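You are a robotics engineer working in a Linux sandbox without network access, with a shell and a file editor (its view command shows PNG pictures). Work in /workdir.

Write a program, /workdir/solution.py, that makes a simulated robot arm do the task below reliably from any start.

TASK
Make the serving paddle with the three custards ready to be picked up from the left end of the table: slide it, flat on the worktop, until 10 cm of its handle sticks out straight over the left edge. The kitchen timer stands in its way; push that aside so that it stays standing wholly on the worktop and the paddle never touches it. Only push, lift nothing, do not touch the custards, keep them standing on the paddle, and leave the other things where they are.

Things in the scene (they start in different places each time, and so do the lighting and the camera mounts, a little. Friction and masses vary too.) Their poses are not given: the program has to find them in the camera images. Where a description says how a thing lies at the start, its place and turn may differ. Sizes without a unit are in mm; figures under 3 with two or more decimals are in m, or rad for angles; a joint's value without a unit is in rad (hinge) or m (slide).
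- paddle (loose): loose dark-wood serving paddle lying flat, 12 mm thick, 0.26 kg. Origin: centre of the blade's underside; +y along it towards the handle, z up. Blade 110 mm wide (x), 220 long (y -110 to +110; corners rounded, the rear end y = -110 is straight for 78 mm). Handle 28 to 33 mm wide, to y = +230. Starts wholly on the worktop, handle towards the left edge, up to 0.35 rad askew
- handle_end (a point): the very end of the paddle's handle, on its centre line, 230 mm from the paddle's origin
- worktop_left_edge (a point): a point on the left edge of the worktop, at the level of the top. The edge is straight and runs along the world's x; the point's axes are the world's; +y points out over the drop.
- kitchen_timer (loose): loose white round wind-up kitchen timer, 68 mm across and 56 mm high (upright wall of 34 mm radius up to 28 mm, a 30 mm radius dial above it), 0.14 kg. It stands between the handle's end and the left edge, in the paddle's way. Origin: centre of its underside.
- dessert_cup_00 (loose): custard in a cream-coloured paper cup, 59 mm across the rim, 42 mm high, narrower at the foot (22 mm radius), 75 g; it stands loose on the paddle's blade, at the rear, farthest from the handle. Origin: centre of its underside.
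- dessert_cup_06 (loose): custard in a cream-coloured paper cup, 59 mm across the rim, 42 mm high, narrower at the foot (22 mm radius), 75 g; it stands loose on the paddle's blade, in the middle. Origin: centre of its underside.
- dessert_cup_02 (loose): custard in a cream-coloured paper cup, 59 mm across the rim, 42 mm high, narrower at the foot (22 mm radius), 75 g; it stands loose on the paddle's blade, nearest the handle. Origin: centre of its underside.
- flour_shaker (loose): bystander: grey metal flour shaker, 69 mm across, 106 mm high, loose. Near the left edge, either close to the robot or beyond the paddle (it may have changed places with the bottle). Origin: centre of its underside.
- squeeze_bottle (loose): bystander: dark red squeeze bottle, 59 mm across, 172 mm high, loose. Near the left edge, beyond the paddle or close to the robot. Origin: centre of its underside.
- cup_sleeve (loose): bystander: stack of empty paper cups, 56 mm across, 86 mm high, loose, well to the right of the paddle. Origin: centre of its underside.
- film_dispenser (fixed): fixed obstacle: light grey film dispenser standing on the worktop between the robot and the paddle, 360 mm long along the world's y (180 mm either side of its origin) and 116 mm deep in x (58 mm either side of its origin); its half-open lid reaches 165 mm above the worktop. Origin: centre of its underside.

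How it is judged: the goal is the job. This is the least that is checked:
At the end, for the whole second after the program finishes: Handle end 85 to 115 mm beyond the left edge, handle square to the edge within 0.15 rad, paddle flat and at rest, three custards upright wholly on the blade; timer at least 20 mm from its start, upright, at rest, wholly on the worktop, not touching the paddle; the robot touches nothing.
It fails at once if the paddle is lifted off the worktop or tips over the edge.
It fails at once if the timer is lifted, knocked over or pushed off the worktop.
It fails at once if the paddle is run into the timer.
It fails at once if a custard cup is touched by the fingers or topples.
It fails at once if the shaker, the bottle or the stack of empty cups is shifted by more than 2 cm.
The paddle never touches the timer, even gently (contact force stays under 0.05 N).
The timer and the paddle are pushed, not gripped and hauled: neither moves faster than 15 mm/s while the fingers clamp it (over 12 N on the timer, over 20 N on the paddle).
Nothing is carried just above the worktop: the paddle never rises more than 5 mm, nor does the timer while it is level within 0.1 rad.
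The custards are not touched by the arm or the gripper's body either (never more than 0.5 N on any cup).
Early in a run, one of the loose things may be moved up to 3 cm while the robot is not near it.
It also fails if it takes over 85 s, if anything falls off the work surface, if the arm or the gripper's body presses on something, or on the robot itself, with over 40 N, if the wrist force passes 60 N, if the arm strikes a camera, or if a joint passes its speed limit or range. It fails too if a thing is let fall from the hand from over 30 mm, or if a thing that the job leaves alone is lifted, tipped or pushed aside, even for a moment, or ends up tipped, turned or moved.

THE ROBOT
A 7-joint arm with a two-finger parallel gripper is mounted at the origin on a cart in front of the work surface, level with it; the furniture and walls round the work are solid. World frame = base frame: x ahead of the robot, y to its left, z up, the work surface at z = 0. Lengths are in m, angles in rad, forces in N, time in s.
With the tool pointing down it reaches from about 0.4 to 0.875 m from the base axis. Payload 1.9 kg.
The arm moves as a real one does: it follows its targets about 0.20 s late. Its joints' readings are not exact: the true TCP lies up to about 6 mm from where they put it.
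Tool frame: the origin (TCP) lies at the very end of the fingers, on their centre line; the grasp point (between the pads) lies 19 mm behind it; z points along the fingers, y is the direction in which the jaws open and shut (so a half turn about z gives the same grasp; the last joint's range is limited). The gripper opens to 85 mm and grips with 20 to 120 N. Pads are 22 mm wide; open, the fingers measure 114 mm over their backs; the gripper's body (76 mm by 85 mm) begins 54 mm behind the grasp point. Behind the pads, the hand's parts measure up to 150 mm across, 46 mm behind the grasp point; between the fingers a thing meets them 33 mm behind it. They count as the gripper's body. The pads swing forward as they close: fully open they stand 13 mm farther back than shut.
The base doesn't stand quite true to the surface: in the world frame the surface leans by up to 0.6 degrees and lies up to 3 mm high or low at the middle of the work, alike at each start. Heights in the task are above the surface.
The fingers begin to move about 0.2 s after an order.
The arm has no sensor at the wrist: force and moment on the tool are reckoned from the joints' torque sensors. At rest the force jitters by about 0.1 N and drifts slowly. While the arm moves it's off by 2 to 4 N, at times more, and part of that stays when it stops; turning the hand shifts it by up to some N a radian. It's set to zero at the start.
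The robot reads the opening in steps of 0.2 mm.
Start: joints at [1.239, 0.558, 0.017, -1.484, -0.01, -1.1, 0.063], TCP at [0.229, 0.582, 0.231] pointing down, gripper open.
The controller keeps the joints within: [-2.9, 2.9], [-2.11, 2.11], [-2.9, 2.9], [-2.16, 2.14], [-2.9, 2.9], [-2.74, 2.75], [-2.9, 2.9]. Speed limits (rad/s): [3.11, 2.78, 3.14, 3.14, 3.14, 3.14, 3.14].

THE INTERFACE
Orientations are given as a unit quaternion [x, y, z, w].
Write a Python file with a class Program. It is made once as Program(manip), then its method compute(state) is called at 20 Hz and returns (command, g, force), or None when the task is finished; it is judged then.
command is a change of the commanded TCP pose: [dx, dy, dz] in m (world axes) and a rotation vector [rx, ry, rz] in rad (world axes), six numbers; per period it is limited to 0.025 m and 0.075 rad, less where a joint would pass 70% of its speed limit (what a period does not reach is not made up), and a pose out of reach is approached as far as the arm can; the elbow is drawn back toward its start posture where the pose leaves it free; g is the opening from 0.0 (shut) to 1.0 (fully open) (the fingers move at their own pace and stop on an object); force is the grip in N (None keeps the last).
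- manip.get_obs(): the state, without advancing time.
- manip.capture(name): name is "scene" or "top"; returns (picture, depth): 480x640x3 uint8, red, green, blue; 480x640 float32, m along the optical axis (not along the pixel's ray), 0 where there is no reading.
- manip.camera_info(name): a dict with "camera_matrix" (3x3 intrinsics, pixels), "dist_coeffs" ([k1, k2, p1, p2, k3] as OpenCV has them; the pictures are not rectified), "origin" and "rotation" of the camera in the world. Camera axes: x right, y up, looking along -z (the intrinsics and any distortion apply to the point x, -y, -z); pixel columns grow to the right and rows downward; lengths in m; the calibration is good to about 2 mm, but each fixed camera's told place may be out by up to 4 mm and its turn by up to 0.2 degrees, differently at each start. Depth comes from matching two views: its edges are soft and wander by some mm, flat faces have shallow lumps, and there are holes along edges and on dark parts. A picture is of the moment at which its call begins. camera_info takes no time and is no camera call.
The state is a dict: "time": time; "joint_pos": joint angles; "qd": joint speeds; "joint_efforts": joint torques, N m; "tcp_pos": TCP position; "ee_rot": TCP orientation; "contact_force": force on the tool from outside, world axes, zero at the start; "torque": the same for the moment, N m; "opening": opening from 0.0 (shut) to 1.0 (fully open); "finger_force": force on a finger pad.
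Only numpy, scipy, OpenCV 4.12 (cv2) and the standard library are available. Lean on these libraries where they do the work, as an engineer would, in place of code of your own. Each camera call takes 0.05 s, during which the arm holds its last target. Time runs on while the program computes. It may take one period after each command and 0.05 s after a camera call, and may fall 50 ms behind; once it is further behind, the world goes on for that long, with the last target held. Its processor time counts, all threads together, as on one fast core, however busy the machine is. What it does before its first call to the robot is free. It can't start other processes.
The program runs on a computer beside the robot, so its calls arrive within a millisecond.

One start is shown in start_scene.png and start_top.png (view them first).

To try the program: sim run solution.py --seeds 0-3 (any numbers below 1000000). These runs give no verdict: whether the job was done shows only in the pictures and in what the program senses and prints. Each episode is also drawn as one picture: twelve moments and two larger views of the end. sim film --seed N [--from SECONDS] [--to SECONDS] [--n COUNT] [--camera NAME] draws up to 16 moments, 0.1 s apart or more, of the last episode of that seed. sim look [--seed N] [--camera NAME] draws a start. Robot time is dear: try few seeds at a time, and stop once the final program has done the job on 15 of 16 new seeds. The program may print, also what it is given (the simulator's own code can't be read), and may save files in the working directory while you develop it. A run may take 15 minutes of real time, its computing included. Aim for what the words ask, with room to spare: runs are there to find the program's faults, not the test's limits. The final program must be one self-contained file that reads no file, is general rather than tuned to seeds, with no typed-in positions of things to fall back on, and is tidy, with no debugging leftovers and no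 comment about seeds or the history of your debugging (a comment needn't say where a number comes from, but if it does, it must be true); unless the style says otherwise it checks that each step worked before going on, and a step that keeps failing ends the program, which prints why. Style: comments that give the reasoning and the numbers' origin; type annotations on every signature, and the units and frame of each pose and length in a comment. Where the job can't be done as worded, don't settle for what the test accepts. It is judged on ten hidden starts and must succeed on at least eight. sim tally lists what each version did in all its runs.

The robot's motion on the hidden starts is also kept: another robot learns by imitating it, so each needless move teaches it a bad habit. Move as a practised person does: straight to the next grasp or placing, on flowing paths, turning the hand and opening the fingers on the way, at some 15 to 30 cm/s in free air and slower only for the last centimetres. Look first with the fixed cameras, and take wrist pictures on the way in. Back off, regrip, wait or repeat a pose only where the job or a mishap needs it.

View /workdir/start_scene.png

View /workdir/start_top.png

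```bash
cd /workdir; ls -la; sim --help; nproc; python3 -c "import matplotlib; print(matplotlib.__version__)"
```

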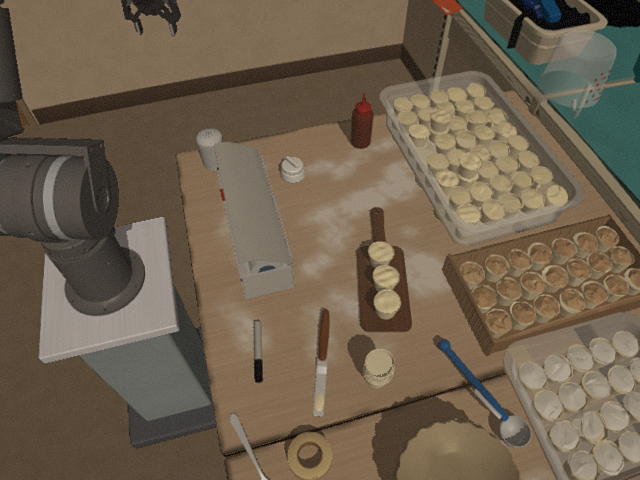

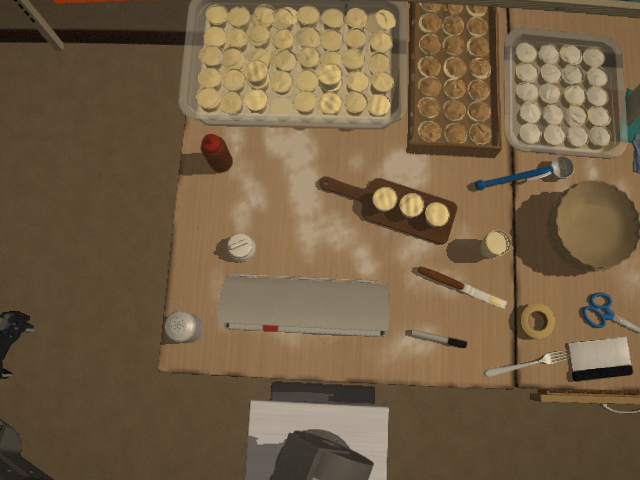

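```text
total 988
drwxr-xr-x  3 agent agent   4096 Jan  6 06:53 .
drwxr-xr-x 23 root  root    4096 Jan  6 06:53 ..
drwxr-xr-x  2 agent agent   4096 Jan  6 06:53 pics
-rw-r--r--  1 agent agent 533776 Jan  1  1970 start_scene.png
-rw-r--r--  1 agent agent 462587 Jan  1  1970 start_top.png
usage: sim [-h] {run,look,film,tally} ...

positional arguments:
  {run,look,film,tally}

options:
  -h, --help            show this help message and exit
4
Traceback (most recent call last):
  File "<string>", line 1, in <module>
    import matplotlib; print(matplotlib.__version__)
    ^^^^^^^^^^^^^^^^^
ModuleNotFoundError: No module named 'matplotlib'
```

```bash
cd /workdir; sim run --help; sim look --help; sim film --help; ls pics; python3 -c "import cv2,scipy,numpy,sys;print(cv2.__version__,scipy.__version__,numpy.__version__,sys.version)"; sim tally
```

```text
usage: sim run [-h] [--seeds SEEDS] [--film] program

positional arguments:
  program

options:
  -h, --help     show this help message and exit
  --seeds SEEDS
  --film
usage: sim look [-h] [--seed SEED] [--camera CAMERA]

options:
  -h, --help       show this help message and exit
  --seed SEED
  --camera CAMERA
usage: sim film [-h] [--seed SEED] [--from START] [--to STOP] [--n N]
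                [--camera CAMERA]

options:
  -h, --help       show this help message and exit
  --seed SEED
  --from START
  --to STOP
  --n N
  --camera CAMERA
4.12.0 1.16.1 2.3.5 3.13.15 (main, Aug  5 2026, 12:25:43) [GCC 15.3.0]
no runs yet
```

```bash
cd /workdir; mkdir -p dev data; cat > dev/grab.py <<'E'
import pickle, time, glob, numpy as np
class Program:
    def __init__(s, m):
        s.m=m
    def compute(s, st):
        d={'state':st}
        for n in ('top','scene'):
            d[n]=[s.m.capture(n) for _ in range(2)]; d[n+'_info']=s.m.camera_info(n)
        k=len(glob.glob('/workdir/data/g*.pkl'))
        pickle.dump(d,open('/workdir/data/g%02d_%d.pkl'%(k,time.time()*1000%1e6),'wb'))
        print(st, d['top_info'], d['scene_info'])
        return None
E
sim run dev/grab.py --seeds 0-7 | cut -c1-600; ls data pics
```

```text
seed 0: ran (1.5 s)
  peaks (forces smoothed over 0.04 s; joint_speed as a share of its limit): {'wrist_N': 0.02, 'joint_speed': 0.0}
  printed:
    {'time': 0.0, 'joint_pos': array([ 1.23920321,  0.55888294,  0.01740887, -1.48482521, -0.01020582,
           -1.09961385,  0.06260951]), 'qd': array([-0.00300511, -0.00128015, -0.00246057,  0.00056596,  0.00128905,
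            0.00361978,  0.00030786]), 'joint_efforts': array([-2.98986222e-01, -5.07683973e+01, -2.59323339e+00,  1.98057701e+01,
           -7.37359746e-01,  5.56395722e-03,  1.62671523e-02]), 'tcp_pos': array([0.22860606, 0.58133203, 0.23040081]), 'ee_rot': array([ 8.26458001e-01,  5.62997776e-01, -6.91585018e-04,  4.45938292e-04]), 'contact_force': array([0., 0., 0.]), 'torque': array([-0.00150088, -0.00097082, -0.00225756]), 'finger_force': 0.0, 'opening': 1.0004683840749415} {'camera_matrix': array([[571.67271589,   0.        , 330.88238112],
           [  0.        , 571.67271589, 243.5698916 ],
           [  0.        ,   0.        ,   1.        ]]), 'dist_coeffs': array([-0.08941796,  0.        ,  0.        ,  0.        ,  0.        ]), 'origin': array([ 0.25629856, -0.01722069,  1.32751703]), 'rotation': array([-0.07790653,  0.07422139,  0.70415387, -0.70184691])} {'camera_matrix': array([[488.30443127,   0.        , 319.92037603],
           [  0.        , 488.30443127, 230.43767697],
           [  0.        ,   0.        ,   1.        ]]), 'dist_coeffs': array([-0.0680041,  0.       ,  0.       ,  0.       ,  0.       ]), 'origin': array([ 0.31707187, -0.70953469,  0.97071929]), 'rotation': array([ 0.31480503, -0.03741206, -0.15250534,  0.93607705])}
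seed 1: ran (1.5 s)
  peaks (forces smoothed over 0.04 s; joint_speed as a share of its limit): {'wrist_N': 0.02, 'joint_speed': 0.0}
  printed:
    {'time': 0.0, 'joint_pos': array([ 1.23920937,  0.55888858,  0.01740028, -1.48483134, -0.01020408,
           -1.09959756,  0.06259734]), 'qd': array([-0.00258448, -0.0002119 ,  0.00302735,  0.00305438,  0.00165012,
            0.00143639,  0.00113195]), 'joint_efforts': array([-2.96615124e-01, -5.07507541e+01, -2.58475166e+00,  1.98267724e+01,
           -7.21643390e-01,  1.23401894e-02,  1.59909069e-02]), 'tcp_pos': array([0.22860682, 0.58133286, 0.23039557]), 'ee_rot': array([ 8.26455101e-01,  5.63002037e-01, -6.88960642e-04,  4.45706526e-04]), 'contact_force': array([0., 0., 0.]), 'torque': array([ 0.00222778, -0.00509706,  0.00150802]), 'finger_force': 0.0, 'opening': 1.0004683840749415} {'camera_matrix': array([[571.67271589,   0.        , 330.88238112],
           [  0.        , 571.67271589, 243.5698916 ],
           [  0.        ,   0.        ,   1.        ]]), 'dist_coeffs': array([-0.08941796,  0.        ,  0.        ,  0.        ,  0.        ]), 'origin': array([ 0.25853439, -0.02864626,  1.32453282]), 'rotation': array([-0.06758594,  0.06722005,  0.71063021, -0.69707841])} {'camera_matrix': array([[488.30443127,   0.        , 319.92037603],
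           [  0.        , 488.30443127, 230.43767697],
           [  0.        ,   0.        ,   1.        ]]), 'dist_coeffs': array([-0.0680041,  0.       ,  0.       ,  0.       ,  0.       ]), 'origin': array([ 0.33239961, -0.6917654 ,  0.97535216]), 'rotation': array([ 0.31567755, -0.04719455, -0.15213433,  0.93540125])}
seed 2: ran (1.5 s)
  peaks (forces smoothed over 0.04 s; joint_speed as a share of its limit): {'wrist_N': 0.02, 'joint_speed': 0.0}
  printed:
    {'time': 0.0, 'joint_pos': array([ 1.23921766,  0.55888879,  0.01740424, -1.48482578, -0.01021078,
           -1.09959262,  0.06260144]), 'qd': array([ 1.66444864e-03,  9.35766356e-04,  1.64546423e-03, -1.53106319e-03,
            1.29503442e-03, -3.13141862e-05,  2.42790975e-04]), 'joint_efforts': array([-2.99304512e-01, -5.07669486e+01, -2.61112084e+00,  1.98055776e+01,
           -7.32526197e-01,  6.76137738e-03, -2.81677844e-03]), 'tcp_pos': array([0.22860326, 0.58133957, 0.23039747]), 'ee_rot': array([ 8.26452137e-01,  5.63006394e-01, -6.83687357e-04,  4.44079587e-04]), 'contact_force': array([0., 0., 0.]), 'torque': array([ 0.00056106,  0.00292708, -0.0015942 ]), 'finger_force': 0.0, 'opening': 1.0004683840749415} {'camera_matrix': array([[571.67271589,   0.        , 330.88238112],
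           [  0.        , 571.67271589, 243.5698916 ],
           [  0.        ,   0.        ,   1.        ]]), 'dist_coeffs': array([-0.08941796,  0.        ,  0.        ,  0.        ,  0.        ]), 'origin': array([ 0.24317949, -0.03539566,  1.35119516]), 'rotation': array([-0.07791461,  0.0696851 ,  0.71226202, -0.69408653])} {'camera_matrix': array([[488.30443127,   0.        , 319.92037603],
           [  0.        , 488.30443127, 230.43767697],
           [  0.        ,   0.        ,   1.        ]]), 'dist_coeffs': array([-0.0680041,  0.       ,  0.       ,  0.       ,  0.       ]), 'origin': array([ 0.31309801, -0.71151808,  0.98130011]), 'rotation': array([ 0.31111622, -0.0462758 , -0.14359509,  0.93832068])}
seed 3: ran (1.5 s)
  peaks (forces smoothed over 0.04 s; joint_speed as a share of its limit): {'wrist_N': 0.02, 'joint_speed': 0.0}
  printed:
    {'time': 0.0, 'joint_pos': array([ 1.23921168,  0.55888769,  0.01739809, -1.48482648, -0.0101958 ,
           -1.09960081,  0.06260338]), 'qd': array([ 1.62978942e-04,  1.50346893e-03, -6.45992542e-04, -8.61333966e-04,
           -9.85510721e-05, -2.49719632e-03, -1.32320849e-04]), 'joint_efforts': array([-2.81392046e-01, -5.07594143e+01, -2.60190951e+00,  1.97894649e+01,
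           -7.32984889e-01,  1.70019444e-02,  1.96731221e-02]), 'tcp_pos': array([0.22860472, 0.58133469, 0.23039758]), 'ee_rot': array([ 8.26457747e-01,  5.62998153e-01, -6.89874366e-04,  4.42506218e-04]), 'contact_force': array([0., 0., 0.]), 'torque': array([-0.00148269, -0.0020612 , -0.00315194]), 'finger_force': 0.0, 'opening': 1.0004683840749415} {'camera_matrix': array([[571.67271589,   0.        , 330.88238112],
           [  0.        , 571.67271589, 243.5698916 ],
           [  0.        ,   0.        ,   1.        ]]), 'dist_coeffs': array([-0.08941796,  0.        ,  0.        ,  0.        ,  0.        ]), 'origin': array([ 0.25864022, -0.03591432,  1.34645692]), 'rotation': array([ 0.07301346, -0.066757  , -0.6973593 ,  0.70986093])} {'camera_matrix': array([[488.30443127,   0.        , 319.92037603],
           [  0.        , 488.30443127, 230.43767697],
           [  0.        ,   0.        ,   1.        ]]), 'dist_coeffs': array([-0.0680041,  0.       ,  0.       ,  0.       ,  0.       ]), 'origin': array([ 0.32201985, -0.70032178,  0.98545331]), 'rotation': array([ 0.31649642, -0.0478641 , -0.12608528,  0.93895769])}
seed 4: ran (1.5 s)
  peaks (forces smoothed over 0.04 s; joint_speed as a share of its limit): {'wrist_N': 0.02, 'joint_speed': 0.0}
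  printed:
    {'time': 0.0, 'joint_pos': array([ 1.23921082,  0.55888884,  0.0174025 , -1.48482154, -0.0102028 ,
           -1.09960123,  0.06259002]), 'qd': array([-0.00096031, -0.00136621, -0.0013989 ,  0.00124435,  0.00100466,
           -0.00132321, -0.00013978]), 'joint_efforts': array([-2.92972937e-01, -5.07812273e+01, -2.60835692e+00,  1.98088132e+01,
           -7.41011008e-01,  2.99883160e-02, -7.09084599e-03]), 'tcp_pos': array([0.22860569, 0.58133741, 0.23039866]), 'ee_rot': array([ 8.26452293e-01,  5.63006162e-01, -6.87335315e-04,  4.42996856e-04]), 'contact_force': array([0., 0., 0.]), 'torque': array([ 0.00585446, -0.00420492,  0.00628702]), 'finger_force': 0.0, 'opening': 1.0004683840749415} {'camera_matrix': array([[571.67271589,   0.        , 330.88238112],
           [  0.        , 571.67271589, 243.5698916 ],
           [  0.        ,   0.        ,   1.        ]]), 'dist_coeffs': array([-0.08941796,  0.        ,  0.        ,  0.        ,  0.        ]), 'origin': array([ 0.26030228, -0.03013189,  1.32198611]), 'rotation': array([-0.07836559,  0.07484711,  0.7273716 , -0.6776336 ])} {'camera_matrix': array([[488.30443127,   0.        , 319.92037603],
           [  0.        , 488.30443127, 230.43767697],
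           [  0.        ,   0.        ,   1.        ]]), 'dist_coeffs': array([-0.0680041,  0.       ,  0.       ,  0.       ,  0.       ]), 'origin': array([ 0.32876812, -0.68897245,  0.99525455]), 'rotation': array([ 0.30245216, -0.04491012, -0.14691813,  0.94070231])}
seed 5: ran (1.5 s)
  peaks (forces smoothed over 0.04 s; joint_speed as a share of its limit): {'wrist_N': 0.02, 'joint_speed': 0.0}
  printed:
    {'time': 0.0, 'joint_pos': array([ 1.23921215,  0.55888231,  0.0174009 , -1.48483587, -0.01020163,
           -1.09960897,  0.06258815]), 'qd': array([-0.00153951, -0.00263864,  0.00079636,  0.00052112,  0.00116935,
           -0.00437488, -0.00180751]), 'joint_efforts': array([-2.85613994e-01, -5.07855125e+01, -2.59218663e+00,  1.97813438e+01,
           -7.44194769e-01,  2.37971259e-03,  2.34670831e-02]), 'tcp_pos': array([0.2286025 , 0.58132859, 0.23039774]), 'ee_rot': array([ 8.26451884e-01,  5.63006752e-01, -6.93517148e-04,  4.47715398e-04]), 'contact_force': array([0., 0., 0.]), 'torque': array([-0.00049477,  0.00132434,  0.00212293]), 'finger_force': 0.0, 'opening': 1.0004683840749415} {'camera_matrix': array([[571.67271589,   0.        , 330.88238112],
           [  0.        , 571.67271589, 243.5698916 ],
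           [  0.        ,   0.        ,   1.        ]]), 'dist_coeffs': array([-0.08941796,  0.        ,  0.        ,  0.        ,  0.        ]), 'origin': array([ 0.23423299, -0.02978559,  1.35153377]), 'rotation': array([-0.08060761,  0.07600585,  0.71517869, -0.69010504])} {'camera_matrix': array([[488.30443127,   0.        , 319.92037603],
           [  0.        , 488.30443127, 230.43767697],
           [  0.        ,   0.        ,   1.        ]]), 'dist_coeffs': array([-0.0680041,  0.       ,  0.       ,  0.       ,  0.       ]), 'origin': array([ 0.32303055, -0.68315396,  0.97296962]), 'rotation': array([ 0.31952833, -0.04808624, -0.16448618,  0.93195153])}
seed 6: ran (1.5 s)
  peaks (forces smoothed over 0.04 s; joint_speed as a share of its limit): {'wrist_N': 0.02, 'joint_speed': 0.0}
  printed:
    {'time': 0.0, 'joint_pos': array([ 1.23920266,  0.5588813 ,  0.01740068, -1.48482912, -0.01021283,
           -1.09959369,  0.06259881]), 'qd': array([ 6.09748843e-05, -1.59139476e-03, -9.96255263e-04,  1.45711860e-03,
            4.86901065e-04, -1.49894665e-03,  1.32625699e-04]), 'joint_efforts': array([-2.78010631e-01, -5.07516683e+01, -2.59248044e+00,  1.98089351e+01,
           -7.51990857e-01,  1.58050562e-02,  3.67275550e-03]), 'tcp_pos': array([0.22861388, 0.5813336 , 0.23040129]), 'ee_rot': array([ 8.26456200e-01,  5.63000433e-01, -6.81309261e-04,  4.44653316e-04]), 'contact_force': array([0., 0., 0.]), 'torque': array([0.00257563, 0.0009373 , 0.0011946 ]), 'finger_force': 0.0, 'opening': 1.0004683840749415} {'camera_matrix': array([[571.67271589,   0.        , 330.88238112],
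           [  0.        , 571.67271589, 243.5698916 ],
           [  0.        ,   0.        ,   1.        ]]), 'dist_coeffs': array([-0.08941796,  0.        ,  0.        ,  0.        ,  0.        ]), 'origin': array([ 0.24289449, -0.04900429,  1.35082939]), 'rotation': array([ 0.07497628, -0.07012549, -0.68339941,  0.72279058])} {'camera_matrix': array([[488.30443127,   0.        , 319.92037603],
           [  0.        , 488.30443127, 230.43767697],
           [  0.        ,   0.        ,   1.        ]]), 'dist_coeffs': array([-0.0680041,  0.       ,  0.       ,  0.       ,  0.       ]), 'origin': array([ 0.33444927, -0.6835211 ,  0.99644819]), 'rotation': array([ 0.30990529, -0.04163563, -0.15495788,  0.93713032])}
seed 7: ran (1.5 s)
  peaks (forces smoothed over 0.04 s; joint_speed as a share of its limit): {'wrist_N': 0.02, 'joint_speed': 0.0}
  printed:
    {'time': 0.0, 'joint_pos': array([ 1.23920491,  0.55888905,  0.01739936, -1.48483824, -0.01020275,
           -1.09960697,  0.06259849]), 'qd': array([ 1.55959616e-06,  1.63627715e-04,  2.28218188e-03, -1.08255299e-03,
            9.61422335e-04,  3.78321447e-04, -1.21694445e-03]), 'joint_efforts': array([-2.62784087e-01, -5.07791825e+01, -2.62182384e+00,  1.98252620e+01,
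           -7.42308237e-01, -1.34043012e-02,  1.75638915e-02]), 'tcp_pos': array([0.22860745, 0.58132547, 0.23039285]), 'ee_rot': array([ 8.26457043e-01,  5.62999173e-01, -6.95817420e-04,  4.50560887e-04]), 'contact_force': array([0., 0., 0.]), 'torque': array([-0.00314401,  0.00210549,  0.00570392]), 'finger_force': 0.0, 'opening': 1.0004683840749415} {'camera_matrix': array([[571.67271589,   0.        , 330.88238112],
           [  0.        , 571.67271589, 243.5698916 ],
           [  0.        ,   0.        ,   1.        ]]), 'dist_coeffs': array([-0.08941796,  0.        ,  0.        ,  0.        ,  0.        ]), 'origin': array([ 0.26033929, -0.01863801,  1.32079556]), 'rotation': array([-0.06844821,  0.07169839,  0.75823896, -0.64439728])} {'camera_matrix': array([[488.30443127,   0.        , 319.92037603],
           [  0.        , 488.30443127, 230.43767697],
           [  0.        ,   0.        ,   1.        ]]), 'dist_coeffs': array([-0.0680041,  0.       ,  0.       ,  0.       ,  0.       ]), 'origin': array([ 0.30366844, -0.70450573,  0.96902885]), 'rotation': array([ 0.3202439 , -0.05028834, -0.17065288,  0.93047973])}
8 run
data:
g00_430336.pkl
g01_430357.pkl
g02_430440.pkl
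g03_430479.pkl
g04_441246.pkl
g05_441459.pkl
g06_441519.pkl
g07_442161.pkl

pics:
```

```bash
cd /workdir; cat > dev/common.py <<'E'
import pickle,glob,cv2,numpy as np
from scipy.spatial.transform import Rotation as Rot
def load(): return [pickle.load(open(f,'rb')) for f in sorted(glob.glob('/workdir/data/g*.pkl'))]
def cloud(depth,info):
    u,v=np.meshgrid(np.arange(640.),np.arange(480.))
    n=cv2.undistortPoints(np.stack([u,v],-1).reshape(-1,1,2),info['camera_matrix'],info['dist_coeffs']).reshape(480,640,2)
    p=np.dstack([n[...,0],-n[...,1],-np.ones((480,640))])*depth[...,None]
    return p@Rot.from_quat(info['rotation']).as_matrix().T+info['origin']
def proj(P,info):
    p=(P-info['origin'])@Rot.from_quat(info['rotation']).as_matrix()
    x=p[...,0]/-p[...,2]; y=p[...,1]/p[...,2]
    k=1+info['dist_coeffs'][0]*(x*x+y*y); K=info['camera_matrix']
    return np.stack([K[0,0]*x*k+K[0,2],K[1,1]*y*k+K[1,2]],-1)
def ortho(img,info,z,res=0.002):
    # rows: x descending, cols: y descending
    X,Y=np.meshgrid(np.arange(0.95,0.15,-res),np.arange(0.6,-0.5,-res),indexing='ij')
    uv=proj(np.dstack([X,Y,0*X+z]),info).astype(np.float32)
    return cv2.remap(img,uv[...,0],uv[...,1],cv2.INTER_LINEAR)
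E
cat > dev/v1.py <<'E'
from common import *
D=load()
o=[]
for d in D:
    im=ortho(d['top'][0][0],d['top_info'],0.0)[...,::-1].copy()
    for x in np.arange(.2,.95,.1): cv2.putText(im,'%.1f'%x,(0,int((.95-x)/.002)),0,.4,(0,255,255))
    for y in np.arange(-.4,.6,.1): cv2.putText(im,'|%.1f'%y,(int((.6-y)/.002),395),0,.4,(0,255,255))
    o.append(im)
cv2.imwrite('/workdir/pics/o.png',np.vstack([np.hstack(o[0:3]),np.hstack(o[3:6]),np.hstack(o[6:8]+[0*o[0]])]))
d=D[0];o=[]
for n in('top','scene'):
    P=cloud(d[n][0][1],d[n+'_info']); z=P[...,2]
    c=cv2.applyColorMap(np.clip((z+.015)/.08*255,0,255).astype(np.uint8),cv2.COLORMAP_TURBO); c[d[n][0][1]==0]=0
    o.append(np.hstack([d[n][0][0][...,::-1],c]))
cv2.imwrite('/workdir/pics/d.png',cv2.resize(np.vstack(o),None,fx=1.4,fy=1.4))
E
python3 dev/v1.py
```

View /workdir/pics/o.png

View /workdir/pics/d.png

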